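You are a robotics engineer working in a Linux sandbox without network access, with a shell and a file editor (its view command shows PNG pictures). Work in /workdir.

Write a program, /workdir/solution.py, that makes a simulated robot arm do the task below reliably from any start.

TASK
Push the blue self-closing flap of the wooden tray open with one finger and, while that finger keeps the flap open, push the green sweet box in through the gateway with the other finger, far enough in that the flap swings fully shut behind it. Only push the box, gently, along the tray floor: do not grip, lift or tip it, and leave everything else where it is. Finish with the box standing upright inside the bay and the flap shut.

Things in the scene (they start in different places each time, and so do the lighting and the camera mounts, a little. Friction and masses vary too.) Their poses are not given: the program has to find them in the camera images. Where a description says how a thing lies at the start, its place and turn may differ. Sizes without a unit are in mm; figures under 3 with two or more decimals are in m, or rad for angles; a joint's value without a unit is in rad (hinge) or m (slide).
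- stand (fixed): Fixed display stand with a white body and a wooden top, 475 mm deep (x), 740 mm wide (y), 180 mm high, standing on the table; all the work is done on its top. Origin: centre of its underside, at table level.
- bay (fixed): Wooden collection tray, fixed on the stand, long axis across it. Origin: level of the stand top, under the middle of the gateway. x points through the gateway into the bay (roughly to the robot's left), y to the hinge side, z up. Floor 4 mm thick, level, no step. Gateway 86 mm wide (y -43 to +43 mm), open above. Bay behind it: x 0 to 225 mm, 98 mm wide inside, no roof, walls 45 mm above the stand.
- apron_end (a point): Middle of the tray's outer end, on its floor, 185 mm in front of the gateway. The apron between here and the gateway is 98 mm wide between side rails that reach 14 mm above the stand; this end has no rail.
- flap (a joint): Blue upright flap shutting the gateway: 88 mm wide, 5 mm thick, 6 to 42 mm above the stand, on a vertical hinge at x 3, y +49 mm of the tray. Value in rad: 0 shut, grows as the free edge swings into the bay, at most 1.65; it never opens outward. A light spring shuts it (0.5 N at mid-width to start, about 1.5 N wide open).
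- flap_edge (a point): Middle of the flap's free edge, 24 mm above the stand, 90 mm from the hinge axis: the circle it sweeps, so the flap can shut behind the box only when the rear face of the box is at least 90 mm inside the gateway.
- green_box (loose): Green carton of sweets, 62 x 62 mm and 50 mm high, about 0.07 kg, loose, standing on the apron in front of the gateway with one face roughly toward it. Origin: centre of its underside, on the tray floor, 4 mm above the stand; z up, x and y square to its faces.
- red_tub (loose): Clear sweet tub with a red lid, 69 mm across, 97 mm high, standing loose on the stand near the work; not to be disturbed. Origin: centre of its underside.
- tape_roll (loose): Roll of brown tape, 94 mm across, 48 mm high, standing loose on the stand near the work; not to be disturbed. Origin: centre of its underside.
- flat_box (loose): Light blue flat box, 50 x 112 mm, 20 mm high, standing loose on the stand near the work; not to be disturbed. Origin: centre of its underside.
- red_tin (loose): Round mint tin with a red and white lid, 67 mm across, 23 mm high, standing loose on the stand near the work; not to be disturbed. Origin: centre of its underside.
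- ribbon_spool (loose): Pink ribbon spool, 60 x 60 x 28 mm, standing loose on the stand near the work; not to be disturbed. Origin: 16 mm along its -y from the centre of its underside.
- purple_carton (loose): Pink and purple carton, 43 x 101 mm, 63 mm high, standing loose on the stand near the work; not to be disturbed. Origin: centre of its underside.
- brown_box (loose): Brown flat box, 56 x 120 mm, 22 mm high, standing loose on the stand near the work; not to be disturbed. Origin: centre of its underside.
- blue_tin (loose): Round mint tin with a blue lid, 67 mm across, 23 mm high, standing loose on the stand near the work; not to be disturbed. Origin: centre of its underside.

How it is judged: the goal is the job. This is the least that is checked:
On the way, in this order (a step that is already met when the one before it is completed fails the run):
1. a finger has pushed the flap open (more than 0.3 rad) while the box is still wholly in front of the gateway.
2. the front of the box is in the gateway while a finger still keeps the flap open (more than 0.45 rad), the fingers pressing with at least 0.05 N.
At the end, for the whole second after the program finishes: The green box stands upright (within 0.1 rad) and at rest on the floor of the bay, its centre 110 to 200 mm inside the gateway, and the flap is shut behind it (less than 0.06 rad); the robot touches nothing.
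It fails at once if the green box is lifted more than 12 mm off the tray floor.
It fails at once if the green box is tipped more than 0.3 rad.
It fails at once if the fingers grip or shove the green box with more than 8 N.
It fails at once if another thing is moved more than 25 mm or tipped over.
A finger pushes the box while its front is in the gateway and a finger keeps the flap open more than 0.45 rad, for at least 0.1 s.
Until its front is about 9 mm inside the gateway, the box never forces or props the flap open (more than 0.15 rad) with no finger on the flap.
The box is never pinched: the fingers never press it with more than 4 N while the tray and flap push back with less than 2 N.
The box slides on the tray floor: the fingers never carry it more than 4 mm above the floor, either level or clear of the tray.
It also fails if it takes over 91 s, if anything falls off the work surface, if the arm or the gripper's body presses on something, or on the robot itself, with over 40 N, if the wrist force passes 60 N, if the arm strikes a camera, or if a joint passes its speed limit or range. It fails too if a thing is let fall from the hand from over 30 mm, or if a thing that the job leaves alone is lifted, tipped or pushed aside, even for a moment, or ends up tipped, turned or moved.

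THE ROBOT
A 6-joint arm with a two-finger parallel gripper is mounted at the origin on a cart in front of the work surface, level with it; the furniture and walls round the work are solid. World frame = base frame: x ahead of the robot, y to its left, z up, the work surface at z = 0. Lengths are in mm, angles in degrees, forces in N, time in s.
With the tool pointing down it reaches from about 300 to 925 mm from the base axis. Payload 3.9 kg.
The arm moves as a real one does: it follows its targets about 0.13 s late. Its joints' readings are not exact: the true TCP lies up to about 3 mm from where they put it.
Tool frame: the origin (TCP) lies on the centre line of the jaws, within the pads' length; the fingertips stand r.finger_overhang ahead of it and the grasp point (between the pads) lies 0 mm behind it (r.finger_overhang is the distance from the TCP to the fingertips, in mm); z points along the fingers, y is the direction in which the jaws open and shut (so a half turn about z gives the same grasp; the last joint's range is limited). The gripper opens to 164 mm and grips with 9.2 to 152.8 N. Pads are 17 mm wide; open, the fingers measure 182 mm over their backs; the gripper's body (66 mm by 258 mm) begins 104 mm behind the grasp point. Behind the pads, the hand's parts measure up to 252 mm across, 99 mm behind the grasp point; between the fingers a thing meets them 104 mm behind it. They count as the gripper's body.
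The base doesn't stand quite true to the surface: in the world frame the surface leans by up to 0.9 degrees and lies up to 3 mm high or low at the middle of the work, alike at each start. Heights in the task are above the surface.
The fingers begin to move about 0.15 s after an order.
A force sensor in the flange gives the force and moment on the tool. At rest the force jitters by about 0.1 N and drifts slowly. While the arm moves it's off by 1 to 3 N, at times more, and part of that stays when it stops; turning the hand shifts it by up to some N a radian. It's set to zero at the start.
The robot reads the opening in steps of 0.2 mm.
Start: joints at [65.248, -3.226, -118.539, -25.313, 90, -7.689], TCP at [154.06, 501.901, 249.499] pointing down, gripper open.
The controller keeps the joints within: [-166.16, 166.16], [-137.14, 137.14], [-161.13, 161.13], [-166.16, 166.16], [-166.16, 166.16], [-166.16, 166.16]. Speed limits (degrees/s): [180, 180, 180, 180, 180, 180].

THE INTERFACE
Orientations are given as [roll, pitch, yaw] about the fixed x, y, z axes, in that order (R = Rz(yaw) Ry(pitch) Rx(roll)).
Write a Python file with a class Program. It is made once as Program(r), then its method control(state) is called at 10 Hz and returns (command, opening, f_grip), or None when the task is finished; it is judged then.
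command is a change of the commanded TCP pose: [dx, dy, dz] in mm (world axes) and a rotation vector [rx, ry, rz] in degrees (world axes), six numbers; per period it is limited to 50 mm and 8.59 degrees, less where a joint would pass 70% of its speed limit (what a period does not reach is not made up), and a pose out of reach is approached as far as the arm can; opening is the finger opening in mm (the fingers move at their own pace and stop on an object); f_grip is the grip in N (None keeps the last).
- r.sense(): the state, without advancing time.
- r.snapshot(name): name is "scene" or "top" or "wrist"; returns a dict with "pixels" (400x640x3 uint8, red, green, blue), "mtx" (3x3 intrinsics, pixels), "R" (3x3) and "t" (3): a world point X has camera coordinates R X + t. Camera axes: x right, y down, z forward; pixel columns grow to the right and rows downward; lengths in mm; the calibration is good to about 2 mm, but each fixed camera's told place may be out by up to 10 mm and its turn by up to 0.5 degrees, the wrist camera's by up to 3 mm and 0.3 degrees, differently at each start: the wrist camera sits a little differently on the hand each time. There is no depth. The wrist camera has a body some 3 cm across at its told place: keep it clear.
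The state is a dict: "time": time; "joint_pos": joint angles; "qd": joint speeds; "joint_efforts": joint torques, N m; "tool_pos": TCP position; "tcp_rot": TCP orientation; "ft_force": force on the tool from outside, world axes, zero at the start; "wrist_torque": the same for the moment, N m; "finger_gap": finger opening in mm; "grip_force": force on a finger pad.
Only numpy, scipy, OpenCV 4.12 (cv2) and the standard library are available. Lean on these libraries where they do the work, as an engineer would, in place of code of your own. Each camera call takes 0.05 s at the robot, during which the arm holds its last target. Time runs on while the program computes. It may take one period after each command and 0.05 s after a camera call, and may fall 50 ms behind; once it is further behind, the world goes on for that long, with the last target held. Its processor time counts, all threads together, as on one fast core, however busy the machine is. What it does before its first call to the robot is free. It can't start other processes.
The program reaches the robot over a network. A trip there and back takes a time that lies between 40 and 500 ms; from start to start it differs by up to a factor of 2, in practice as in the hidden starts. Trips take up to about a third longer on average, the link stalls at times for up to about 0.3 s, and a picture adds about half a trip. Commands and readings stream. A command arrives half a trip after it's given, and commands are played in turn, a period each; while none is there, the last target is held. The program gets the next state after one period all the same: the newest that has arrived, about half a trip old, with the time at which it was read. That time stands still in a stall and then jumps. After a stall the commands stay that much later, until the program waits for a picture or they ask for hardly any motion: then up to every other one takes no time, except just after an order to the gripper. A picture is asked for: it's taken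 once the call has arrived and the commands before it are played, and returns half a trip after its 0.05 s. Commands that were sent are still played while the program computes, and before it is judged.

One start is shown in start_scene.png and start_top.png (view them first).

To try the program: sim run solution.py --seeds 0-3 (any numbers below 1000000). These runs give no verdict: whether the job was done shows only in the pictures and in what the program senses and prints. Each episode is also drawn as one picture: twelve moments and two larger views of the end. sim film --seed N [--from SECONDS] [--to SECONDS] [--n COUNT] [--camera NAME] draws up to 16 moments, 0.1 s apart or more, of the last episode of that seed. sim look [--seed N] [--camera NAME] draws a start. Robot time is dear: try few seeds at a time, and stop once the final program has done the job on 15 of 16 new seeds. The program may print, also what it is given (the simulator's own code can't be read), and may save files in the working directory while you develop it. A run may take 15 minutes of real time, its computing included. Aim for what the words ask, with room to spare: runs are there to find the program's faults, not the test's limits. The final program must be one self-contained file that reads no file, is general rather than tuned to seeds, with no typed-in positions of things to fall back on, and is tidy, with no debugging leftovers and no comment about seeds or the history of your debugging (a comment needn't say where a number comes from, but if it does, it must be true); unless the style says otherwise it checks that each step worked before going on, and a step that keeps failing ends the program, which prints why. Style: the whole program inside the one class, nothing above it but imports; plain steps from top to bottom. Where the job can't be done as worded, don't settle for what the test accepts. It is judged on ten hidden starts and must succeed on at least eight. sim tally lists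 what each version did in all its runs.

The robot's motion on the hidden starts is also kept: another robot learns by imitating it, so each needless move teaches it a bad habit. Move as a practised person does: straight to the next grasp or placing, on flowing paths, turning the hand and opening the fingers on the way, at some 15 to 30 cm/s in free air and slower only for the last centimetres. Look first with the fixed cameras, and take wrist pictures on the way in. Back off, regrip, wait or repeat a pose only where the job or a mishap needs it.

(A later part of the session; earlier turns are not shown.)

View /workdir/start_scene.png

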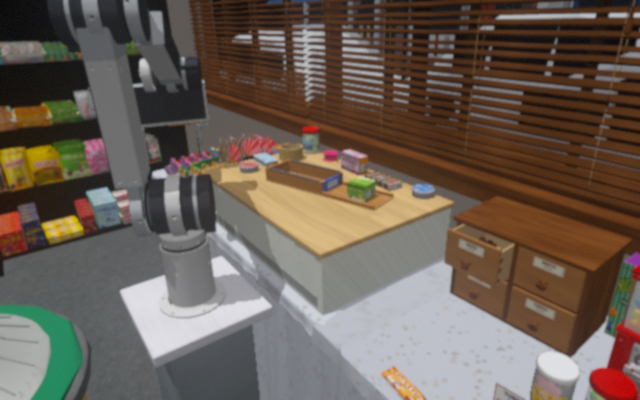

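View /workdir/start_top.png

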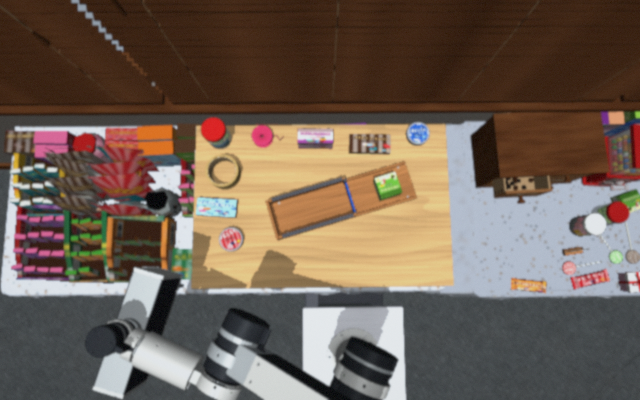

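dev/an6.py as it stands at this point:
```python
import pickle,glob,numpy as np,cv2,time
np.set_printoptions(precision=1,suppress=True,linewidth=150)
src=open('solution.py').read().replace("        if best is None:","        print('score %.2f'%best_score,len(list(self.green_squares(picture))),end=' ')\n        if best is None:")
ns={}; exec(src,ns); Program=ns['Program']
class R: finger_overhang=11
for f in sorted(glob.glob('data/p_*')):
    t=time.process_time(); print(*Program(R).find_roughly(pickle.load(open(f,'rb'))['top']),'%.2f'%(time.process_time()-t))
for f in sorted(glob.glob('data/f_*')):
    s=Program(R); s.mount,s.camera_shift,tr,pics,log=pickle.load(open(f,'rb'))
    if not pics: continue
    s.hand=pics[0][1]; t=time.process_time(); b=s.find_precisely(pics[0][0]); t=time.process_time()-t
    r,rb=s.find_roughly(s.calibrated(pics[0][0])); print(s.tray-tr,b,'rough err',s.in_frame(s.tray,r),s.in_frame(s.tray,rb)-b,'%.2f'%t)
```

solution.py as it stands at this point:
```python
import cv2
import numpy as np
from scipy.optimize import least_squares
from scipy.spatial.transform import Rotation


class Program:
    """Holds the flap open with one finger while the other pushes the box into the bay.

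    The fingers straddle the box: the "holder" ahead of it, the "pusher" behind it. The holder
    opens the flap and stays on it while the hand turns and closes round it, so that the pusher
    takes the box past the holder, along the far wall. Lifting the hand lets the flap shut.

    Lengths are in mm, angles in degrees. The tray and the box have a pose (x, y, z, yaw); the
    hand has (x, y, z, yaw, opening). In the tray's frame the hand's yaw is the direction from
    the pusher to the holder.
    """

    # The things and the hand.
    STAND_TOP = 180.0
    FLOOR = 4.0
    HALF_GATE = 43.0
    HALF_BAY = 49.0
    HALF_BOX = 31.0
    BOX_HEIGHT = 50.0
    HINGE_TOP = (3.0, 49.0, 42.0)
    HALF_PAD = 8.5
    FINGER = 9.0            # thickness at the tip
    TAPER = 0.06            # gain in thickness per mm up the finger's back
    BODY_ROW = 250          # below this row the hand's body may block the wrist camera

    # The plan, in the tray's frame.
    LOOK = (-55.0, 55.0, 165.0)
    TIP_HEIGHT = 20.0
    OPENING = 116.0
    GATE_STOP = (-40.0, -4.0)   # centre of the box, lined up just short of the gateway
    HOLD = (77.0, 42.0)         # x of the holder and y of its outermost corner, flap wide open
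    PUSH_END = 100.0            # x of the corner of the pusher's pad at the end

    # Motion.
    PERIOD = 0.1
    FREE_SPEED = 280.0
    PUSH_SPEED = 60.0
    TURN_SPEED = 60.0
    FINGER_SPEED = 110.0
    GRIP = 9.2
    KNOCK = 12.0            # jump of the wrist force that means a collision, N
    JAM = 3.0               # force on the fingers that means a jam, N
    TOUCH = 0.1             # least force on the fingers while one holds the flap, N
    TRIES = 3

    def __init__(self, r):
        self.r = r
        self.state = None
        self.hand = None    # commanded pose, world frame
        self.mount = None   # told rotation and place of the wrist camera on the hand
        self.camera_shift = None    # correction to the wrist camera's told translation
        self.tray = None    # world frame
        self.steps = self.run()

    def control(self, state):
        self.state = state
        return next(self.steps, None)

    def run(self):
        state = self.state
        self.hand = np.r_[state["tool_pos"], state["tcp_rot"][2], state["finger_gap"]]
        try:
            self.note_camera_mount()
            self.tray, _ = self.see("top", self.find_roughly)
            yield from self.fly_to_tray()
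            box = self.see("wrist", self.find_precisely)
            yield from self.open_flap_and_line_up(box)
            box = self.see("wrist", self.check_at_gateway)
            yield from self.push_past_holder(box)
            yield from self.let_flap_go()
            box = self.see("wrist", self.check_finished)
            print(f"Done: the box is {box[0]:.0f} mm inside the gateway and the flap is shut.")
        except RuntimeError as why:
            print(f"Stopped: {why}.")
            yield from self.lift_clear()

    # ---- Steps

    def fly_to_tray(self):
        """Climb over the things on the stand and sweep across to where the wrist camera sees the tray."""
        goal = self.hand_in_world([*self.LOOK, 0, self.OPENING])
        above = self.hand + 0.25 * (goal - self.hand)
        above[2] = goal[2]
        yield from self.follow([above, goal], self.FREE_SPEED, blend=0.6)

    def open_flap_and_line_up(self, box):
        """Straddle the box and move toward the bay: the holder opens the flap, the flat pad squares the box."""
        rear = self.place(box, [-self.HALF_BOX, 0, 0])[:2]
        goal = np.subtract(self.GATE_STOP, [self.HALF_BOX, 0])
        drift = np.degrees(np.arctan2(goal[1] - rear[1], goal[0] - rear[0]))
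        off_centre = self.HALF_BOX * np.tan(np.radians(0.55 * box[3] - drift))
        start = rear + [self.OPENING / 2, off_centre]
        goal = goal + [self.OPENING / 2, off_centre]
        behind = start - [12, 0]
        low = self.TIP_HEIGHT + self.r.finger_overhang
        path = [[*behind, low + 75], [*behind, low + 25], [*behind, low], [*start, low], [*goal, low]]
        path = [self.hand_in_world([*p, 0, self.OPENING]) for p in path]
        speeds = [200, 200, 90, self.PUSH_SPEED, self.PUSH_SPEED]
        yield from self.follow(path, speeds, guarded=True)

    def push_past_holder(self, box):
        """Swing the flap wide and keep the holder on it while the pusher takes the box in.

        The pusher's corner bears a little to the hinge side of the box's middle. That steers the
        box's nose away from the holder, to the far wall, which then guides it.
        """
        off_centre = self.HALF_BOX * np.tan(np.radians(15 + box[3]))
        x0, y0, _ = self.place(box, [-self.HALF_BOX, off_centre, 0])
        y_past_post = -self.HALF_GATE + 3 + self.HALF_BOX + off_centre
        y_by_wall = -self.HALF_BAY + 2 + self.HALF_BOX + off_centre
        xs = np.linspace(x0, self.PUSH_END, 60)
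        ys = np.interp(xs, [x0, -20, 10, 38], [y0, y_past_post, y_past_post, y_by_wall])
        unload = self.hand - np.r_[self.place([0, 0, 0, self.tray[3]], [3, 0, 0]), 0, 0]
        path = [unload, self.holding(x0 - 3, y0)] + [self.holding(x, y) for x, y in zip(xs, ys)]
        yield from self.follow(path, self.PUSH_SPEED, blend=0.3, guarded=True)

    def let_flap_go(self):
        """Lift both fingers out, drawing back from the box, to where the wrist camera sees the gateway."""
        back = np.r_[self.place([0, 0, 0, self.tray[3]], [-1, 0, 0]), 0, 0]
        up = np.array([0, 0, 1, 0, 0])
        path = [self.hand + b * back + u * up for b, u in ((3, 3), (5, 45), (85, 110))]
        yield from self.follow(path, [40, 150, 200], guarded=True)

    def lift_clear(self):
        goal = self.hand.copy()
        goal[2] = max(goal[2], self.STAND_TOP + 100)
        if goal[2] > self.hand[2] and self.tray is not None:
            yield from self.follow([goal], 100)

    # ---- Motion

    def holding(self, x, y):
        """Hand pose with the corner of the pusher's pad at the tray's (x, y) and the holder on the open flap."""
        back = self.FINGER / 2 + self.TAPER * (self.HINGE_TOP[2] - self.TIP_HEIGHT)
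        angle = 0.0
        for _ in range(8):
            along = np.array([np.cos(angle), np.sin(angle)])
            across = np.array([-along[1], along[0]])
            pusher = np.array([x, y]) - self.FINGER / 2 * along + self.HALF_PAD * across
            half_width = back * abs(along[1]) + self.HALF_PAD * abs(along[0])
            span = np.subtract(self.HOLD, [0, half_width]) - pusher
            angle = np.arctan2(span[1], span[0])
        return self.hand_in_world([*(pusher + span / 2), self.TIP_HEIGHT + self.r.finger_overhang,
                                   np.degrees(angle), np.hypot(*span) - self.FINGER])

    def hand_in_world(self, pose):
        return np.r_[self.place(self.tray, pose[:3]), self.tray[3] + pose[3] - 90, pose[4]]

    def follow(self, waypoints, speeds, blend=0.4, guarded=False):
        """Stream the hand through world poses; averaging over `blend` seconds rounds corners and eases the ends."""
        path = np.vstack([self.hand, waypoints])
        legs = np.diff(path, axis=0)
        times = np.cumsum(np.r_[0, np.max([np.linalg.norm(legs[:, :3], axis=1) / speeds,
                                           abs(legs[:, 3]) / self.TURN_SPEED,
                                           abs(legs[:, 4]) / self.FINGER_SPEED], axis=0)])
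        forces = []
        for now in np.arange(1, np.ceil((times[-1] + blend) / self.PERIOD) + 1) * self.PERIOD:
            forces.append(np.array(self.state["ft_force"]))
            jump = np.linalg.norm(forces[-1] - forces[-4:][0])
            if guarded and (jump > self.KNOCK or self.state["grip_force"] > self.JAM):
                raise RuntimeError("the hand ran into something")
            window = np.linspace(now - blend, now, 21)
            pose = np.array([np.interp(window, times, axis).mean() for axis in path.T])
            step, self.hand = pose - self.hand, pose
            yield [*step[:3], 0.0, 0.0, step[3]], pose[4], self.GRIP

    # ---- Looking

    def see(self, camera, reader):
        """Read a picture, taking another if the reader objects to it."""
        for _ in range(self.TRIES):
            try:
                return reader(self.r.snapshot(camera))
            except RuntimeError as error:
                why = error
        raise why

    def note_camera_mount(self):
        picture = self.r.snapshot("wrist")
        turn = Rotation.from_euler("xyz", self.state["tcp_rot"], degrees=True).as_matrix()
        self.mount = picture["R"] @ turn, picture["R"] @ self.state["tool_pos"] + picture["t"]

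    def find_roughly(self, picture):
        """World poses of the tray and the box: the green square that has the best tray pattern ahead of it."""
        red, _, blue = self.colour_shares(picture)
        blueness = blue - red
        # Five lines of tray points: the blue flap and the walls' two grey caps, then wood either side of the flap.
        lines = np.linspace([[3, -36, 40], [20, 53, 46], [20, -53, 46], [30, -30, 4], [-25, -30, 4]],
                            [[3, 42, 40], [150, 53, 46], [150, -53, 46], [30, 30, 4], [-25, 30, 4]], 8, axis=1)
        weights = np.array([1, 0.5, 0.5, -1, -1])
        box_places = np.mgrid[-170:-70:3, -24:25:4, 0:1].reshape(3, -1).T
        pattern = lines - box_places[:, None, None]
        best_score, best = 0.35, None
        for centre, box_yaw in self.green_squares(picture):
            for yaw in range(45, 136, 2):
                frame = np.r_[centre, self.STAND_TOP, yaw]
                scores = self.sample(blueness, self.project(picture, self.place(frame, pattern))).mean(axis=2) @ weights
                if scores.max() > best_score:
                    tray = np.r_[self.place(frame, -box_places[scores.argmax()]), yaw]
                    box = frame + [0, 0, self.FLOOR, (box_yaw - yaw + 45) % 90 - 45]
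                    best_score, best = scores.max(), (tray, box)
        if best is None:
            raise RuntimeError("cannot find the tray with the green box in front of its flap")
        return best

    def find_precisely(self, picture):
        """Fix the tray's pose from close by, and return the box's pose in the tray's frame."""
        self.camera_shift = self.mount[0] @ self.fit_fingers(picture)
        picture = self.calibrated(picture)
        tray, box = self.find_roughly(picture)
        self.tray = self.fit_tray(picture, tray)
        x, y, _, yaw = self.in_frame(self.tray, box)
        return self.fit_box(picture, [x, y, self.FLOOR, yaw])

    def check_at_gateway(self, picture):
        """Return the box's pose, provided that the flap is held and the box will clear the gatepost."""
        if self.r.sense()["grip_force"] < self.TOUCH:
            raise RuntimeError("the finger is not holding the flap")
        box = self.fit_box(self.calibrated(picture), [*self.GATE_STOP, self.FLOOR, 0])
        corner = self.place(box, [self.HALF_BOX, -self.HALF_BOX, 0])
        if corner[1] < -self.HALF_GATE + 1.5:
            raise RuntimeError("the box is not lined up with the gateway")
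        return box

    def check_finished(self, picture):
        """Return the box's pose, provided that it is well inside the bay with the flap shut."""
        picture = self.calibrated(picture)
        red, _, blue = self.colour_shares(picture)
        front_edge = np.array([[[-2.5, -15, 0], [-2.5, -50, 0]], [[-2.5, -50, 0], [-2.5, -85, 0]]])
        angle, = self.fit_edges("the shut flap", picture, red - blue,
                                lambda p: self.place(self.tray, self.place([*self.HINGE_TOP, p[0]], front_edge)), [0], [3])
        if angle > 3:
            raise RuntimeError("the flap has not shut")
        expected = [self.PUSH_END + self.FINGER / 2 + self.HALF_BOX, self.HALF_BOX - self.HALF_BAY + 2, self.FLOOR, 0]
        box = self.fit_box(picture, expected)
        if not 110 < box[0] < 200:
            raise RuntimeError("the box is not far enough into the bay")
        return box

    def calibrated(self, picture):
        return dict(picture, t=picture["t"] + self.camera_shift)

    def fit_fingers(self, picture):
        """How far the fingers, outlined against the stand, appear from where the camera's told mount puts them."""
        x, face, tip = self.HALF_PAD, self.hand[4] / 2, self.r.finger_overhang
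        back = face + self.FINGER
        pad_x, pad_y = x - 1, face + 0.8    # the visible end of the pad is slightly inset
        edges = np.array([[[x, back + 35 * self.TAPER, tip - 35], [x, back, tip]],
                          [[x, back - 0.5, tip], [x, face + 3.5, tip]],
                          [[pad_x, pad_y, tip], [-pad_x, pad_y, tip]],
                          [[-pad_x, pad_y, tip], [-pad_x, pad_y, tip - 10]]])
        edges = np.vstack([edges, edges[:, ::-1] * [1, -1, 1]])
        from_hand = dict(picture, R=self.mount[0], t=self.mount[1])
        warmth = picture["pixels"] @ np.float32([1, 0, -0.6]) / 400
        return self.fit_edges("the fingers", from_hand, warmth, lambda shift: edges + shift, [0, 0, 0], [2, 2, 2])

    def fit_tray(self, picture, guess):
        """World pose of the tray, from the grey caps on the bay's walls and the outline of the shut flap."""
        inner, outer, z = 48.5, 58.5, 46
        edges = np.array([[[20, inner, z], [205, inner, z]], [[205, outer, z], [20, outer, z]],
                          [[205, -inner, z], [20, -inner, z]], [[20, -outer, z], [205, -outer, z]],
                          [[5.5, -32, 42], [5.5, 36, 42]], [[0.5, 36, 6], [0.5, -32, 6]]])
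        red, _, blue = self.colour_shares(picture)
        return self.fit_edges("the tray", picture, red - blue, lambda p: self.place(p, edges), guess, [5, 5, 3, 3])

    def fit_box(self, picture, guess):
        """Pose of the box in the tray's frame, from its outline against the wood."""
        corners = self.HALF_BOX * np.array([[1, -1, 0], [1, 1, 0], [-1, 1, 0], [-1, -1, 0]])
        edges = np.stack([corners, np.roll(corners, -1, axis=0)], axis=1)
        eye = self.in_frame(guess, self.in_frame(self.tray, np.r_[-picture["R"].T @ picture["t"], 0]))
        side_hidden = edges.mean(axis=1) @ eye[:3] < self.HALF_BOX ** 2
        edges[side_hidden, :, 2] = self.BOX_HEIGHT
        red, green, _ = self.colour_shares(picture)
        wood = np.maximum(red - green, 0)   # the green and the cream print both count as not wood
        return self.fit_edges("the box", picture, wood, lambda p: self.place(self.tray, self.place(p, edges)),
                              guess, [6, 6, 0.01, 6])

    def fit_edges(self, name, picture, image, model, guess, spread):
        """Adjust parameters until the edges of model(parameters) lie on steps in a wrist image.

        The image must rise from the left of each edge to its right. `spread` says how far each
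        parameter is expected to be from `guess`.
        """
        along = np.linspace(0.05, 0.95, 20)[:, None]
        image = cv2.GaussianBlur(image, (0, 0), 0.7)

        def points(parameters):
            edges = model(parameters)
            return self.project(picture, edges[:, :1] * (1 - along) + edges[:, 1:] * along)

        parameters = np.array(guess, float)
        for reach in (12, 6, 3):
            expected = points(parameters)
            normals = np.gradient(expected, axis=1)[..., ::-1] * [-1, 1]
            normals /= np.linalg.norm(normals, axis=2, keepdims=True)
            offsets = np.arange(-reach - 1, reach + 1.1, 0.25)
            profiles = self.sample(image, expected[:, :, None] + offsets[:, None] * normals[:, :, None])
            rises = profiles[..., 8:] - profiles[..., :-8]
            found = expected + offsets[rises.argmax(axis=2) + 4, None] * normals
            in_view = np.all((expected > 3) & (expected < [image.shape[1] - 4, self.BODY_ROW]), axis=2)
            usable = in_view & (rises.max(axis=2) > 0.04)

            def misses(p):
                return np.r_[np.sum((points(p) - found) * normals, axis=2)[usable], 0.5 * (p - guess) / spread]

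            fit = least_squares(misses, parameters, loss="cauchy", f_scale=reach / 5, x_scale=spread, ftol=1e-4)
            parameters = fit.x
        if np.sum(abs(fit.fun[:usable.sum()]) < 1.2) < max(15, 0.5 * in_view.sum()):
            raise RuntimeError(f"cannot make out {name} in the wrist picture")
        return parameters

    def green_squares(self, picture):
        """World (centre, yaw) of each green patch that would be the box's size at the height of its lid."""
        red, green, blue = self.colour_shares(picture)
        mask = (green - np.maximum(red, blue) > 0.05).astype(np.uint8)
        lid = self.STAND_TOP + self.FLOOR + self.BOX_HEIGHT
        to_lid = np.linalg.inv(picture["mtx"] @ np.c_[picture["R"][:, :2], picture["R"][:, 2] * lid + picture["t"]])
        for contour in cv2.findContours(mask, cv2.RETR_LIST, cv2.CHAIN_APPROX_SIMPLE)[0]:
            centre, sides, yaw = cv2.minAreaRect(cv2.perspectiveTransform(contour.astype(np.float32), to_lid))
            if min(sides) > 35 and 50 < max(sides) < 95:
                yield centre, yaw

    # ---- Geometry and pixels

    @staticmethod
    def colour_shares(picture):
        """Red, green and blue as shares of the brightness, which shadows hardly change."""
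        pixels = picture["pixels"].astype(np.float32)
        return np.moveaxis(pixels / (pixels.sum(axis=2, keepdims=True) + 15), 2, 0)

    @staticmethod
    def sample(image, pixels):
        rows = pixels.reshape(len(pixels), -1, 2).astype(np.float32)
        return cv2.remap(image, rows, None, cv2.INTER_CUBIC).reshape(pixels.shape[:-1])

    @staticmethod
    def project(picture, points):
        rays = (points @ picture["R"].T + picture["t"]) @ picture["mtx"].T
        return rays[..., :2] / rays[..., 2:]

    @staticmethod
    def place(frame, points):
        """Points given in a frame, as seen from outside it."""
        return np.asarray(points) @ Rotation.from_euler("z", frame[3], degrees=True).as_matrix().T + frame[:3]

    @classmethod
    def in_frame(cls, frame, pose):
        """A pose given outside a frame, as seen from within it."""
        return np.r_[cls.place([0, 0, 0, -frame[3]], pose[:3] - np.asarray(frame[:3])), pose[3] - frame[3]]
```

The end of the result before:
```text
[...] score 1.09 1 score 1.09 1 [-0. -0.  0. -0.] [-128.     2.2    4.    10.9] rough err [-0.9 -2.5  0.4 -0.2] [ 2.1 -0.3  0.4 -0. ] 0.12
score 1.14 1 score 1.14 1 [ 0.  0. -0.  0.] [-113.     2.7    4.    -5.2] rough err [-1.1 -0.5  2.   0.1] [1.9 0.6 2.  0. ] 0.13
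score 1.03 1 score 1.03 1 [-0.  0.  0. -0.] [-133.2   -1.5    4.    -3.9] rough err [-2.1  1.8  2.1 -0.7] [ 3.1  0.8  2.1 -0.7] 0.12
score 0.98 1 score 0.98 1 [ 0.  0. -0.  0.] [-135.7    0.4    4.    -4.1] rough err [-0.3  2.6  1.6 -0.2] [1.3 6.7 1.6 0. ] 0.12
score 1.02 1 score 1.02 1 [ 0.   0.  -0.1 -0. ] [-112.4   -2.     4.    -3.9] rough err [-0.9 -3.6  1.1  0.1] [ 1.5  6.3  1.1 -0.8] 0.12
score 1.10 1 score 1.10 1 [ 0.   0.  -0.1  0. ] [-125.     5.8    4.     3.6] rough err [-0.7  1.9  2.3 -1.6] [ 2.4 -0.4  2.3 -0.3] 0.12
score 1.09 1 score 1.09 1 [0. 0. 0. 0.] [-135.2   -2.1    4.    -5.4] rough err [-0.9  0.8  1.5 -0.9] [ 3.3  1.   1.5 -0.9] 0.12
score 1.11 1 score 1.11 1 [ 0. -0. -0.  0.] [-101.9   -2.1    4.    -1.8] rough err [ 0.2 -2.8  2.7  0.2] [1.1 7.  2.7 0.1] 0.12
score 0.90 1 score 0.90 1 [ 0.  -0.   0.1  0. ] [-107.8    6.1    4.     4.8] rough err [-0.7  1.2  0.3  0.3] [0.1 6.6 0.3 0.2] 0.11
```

```bash
cd /workdir; python3 - <<'E'
s=open('solution.py').read()
def rep(a,b):
    global s
    assert s.count(a)==1,(a,s.count(a)); s=s.replace(a,b)
rep('''        angle, = self.fit_edges("the shut flap", picture, red - blue,
                                lambda p: self.place(self.tray, self.place([*self.HINGE_TOP, p[0]], front_edge)), [0], [3])
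''','''        angle, = self.fit_edges("the shut flap", picture, red - blue,
                                lambda p: self.place(self.tray, self.place([*self.HINGE_TOP, p[0]], front_edge)),
                                guess=[0], spread=[3], search=10)
''')
rep('''lambda shift: edges + shift, [0, 0, 0], [2, 2, 2])''','''lambda shift: edges + shift,
                              guess=[0, 0, 0], spread=[2, 2, 2], search=9)''')
rep('''lambda p: self.place(p, edges), guess, [5, 5, 3, 3])''','''lambda p: self.place(p, edges),
                              guess, spread=[5, 5, 3, 3], search=14)''')
rep("guess, [6, 6, 0.01, 6])","guess, spread=[6, 6, 0.01, 6], search=14)")
rep("model, guess, spread):","model, guess, spread, search):")
rep("parameter is expected to be from `guess`.","parameter is expected to be from `guess`, `search` how many pixels away an edge may be.")
rep("for reach in (12, 6, 3):","for reach in (search, 6, 3):")
rep('''        expected = [self.PUSH_END + self.FINGER / 2 + self.HALF_BOX, self.HALF_BOX - self.HALF_BAY + 2, self.FLOOR, 0]
        box = self.fit_box(picture, expected)
''','''        expected = [self.PUSH_END + self.FINGER / 2 + self.HALF_BOX, self.HALF_BOX - self.HALF_BAY + 2]
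        box = self.fit_box(picture, [*expected, self.FLOOR, 0])
''')
rep('''        self.state = None
        self.hand = None    # commanded pose, world frame
        self.mount = None   # told rotation and place of the wrist camera on the hand
        self.camera_shift = None    # correction to the wrist camera's told translation
        self.tray = None    # world frame
''','''        self.state = None
        self.hand = None            # commanded pose, world frame
        self.tray = None            # pose, world frame
        self.mount = None           # told rotation and translation from the hand to the wrist camera
        self.camera_shift = None    # correction to that translation
''')
rep('''            print(f"Stopped: {why}.")
            yield from self.lift_clear()
''','''            print(f"Stopped: {why}.")
            if self.tray is not None:
                yield from self.lift_clear()
''')
rep('''        goal = self.hand.copy()
        goal[2] = max(goal[2], self.STAND_TOP + 100)
        if goal[2] > self.hand[2] and self.tray is not None:
            yield from self.follow([goal], 100)
''','''        """After a failure, take the fingers straight up out of the tray."""
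        goal = self.hand.copy()
        goal[2] = max(goal[2], self.STAND_TOP + 100)
        yield from self.follow([goal], 100)
''')
rep('''        unload = self.hand - np.r_[self.place([0, 0, 0, self.tray[3]], [3, 0, 0]), 0, 0]
        path = [unload, self.holding(x0 - 3, y0)] + [self.holding(x, y) for x, y in zip(xs, ys)]
''','''        off_the_box = [self.hand_moved(-3, 0), self.holding(x0 - 3, y0)]
        path = off_the_box + [self.holding(x, y) for x, y in zip(xs, ys)]
''')
rep('''        back = np.r_[self.place([0, 0, 0, self.tray[3]], [-1, 0, 0]), 0, 0]
        up = np.array([0, 0, 1, 0, 0])
        path = [self.hand + b * back + u * up for b, u in ((3, 3), (5, 45), (85, 110))]
''','''        path = [self.hand_moved(-3, 3), self.hand_moved(-5, 45), self.hand_moved(-85, 110)]
''')
rep('''    def follow(self''','''    def hand_moved(self, along_tray, up):
        return self.hand + np.r_[self.place([0, 0, 0, self.tray[3]], [along_tray, 0, up]), 0, 0]

    def follow(self''')
open('solution.py','w').write(s)
E
python3 dev/an6.py | cut -c1-90 | tail -9; python3 dev/an5.py 6 | grep -v fingers | head -30; sim run solution.py --seeds 6,10,11
```

```text
score 1.09 1 score 1.09 1 [-0.  0. -0. -0.] [-128.     2.2    4.    11. ] rough err [-0.9 
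score 1.14 1 score 1.14 1 [ 0.  0. -0.  0.] [-113.     2.6    4.    -5.2] rough err [-1.1 
score 1.03 1 score 1.03 1 [-0. -0.  0.  0.] [-133.2   -1.5    4.    -3.9] rough err [-2.1 
score 0.98 1 score 0.98 1 [-0. -0. -0. -0.] [-135.6    0.4    4.    -4.1] rough err [-0.3 
score 1.02 1 score 1.02 1 [-0. -0.  0. -0.] [-112.4   -2.     4.    -3.9] rough err [-0.9 
score 1.10 1 score 1.10 1 [ 0.   0.  -0.1  0. ] [-125.     5.7    4.     3.6] rough err [-
score 1.09 1 score 1.09 1 [0. 0. 0. 0.] [-135.1   -2.1    4.    -5.4] rough err [-0.8  0.8
score 1.11 1 score 1.11 1 [ 0. -0. -0.  0.] [-101.9   -2.1    4.    -1.7] rough err [ 0.2 
score 0.90 1 score 0.90 1 [ 0.  -0.   0.1  0. ] [-107.8    6.1    4.     4.8] rough err [-
data/f_1799214117148.pkl None 0
data/f_1799214124582.pkl [512.9 -15.5 179.   84.9] 3
   the tray       120/120 moved [-3.5  1.2 -1.  -0.1]
   the box        80/80 moved [-1.5 -6.3  0.   0.8]
seed 6: ran (14.0 s, 0.24 s of it while the program computed)
  peaks (forces smoothed over 0.04 s; joint_speed as a share of its limit): {'wrist_N': 1.83, 'joint_speed': 0.32}
  printed:
    Done: the box is 136 mm inside the gateway and the flap is shut.
seed 10: ran (15.02 s, 0.23 s of it while the program computed)
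  peaks (forces smoothed over 0.04 s; joint_speed as a share of its limit): {'wrist_N': 2.4, 'joint_speed': 0.32}
  printed:
    Done: the box is 136 mm inside the gateway and the flap is shut.
seed 11: ran (14.82 s, 0.17 s of it while the program computed)
  peaks (forces smoothed over 0.04 s; joint_speed as a share of its limit): {'wrist_N': 1.87, 'joint_speed': 0.32}
  printed:
    Done: the box is 136 mm inside the gateway and the flap is shut.
seed 6 drawn, picture: /workdir/pics/film_26_6.png
seed 10 drawn, picture: /workdir/pics/film_26_10.png
seed 11 drawn, picture: /workdir/pics/film_26_11.png
3 run
Traceback (most recent call last):
  File "/workdir/dev/an5.py", line 11, in <module>
    s.hand=pics[0][1]; b=s.find_precisely(pics[0][0]); s.check_at_gateway(pics[1][0]); s.check_finished(pics[-1][0])
                                                       ~~~~~~~~~~~~~~~~~~^^^^^^^^^^^^
  File "<string>", line 225, in check_at_gateway
AttributeError: type object 'R' has no attribute 'sense'
```

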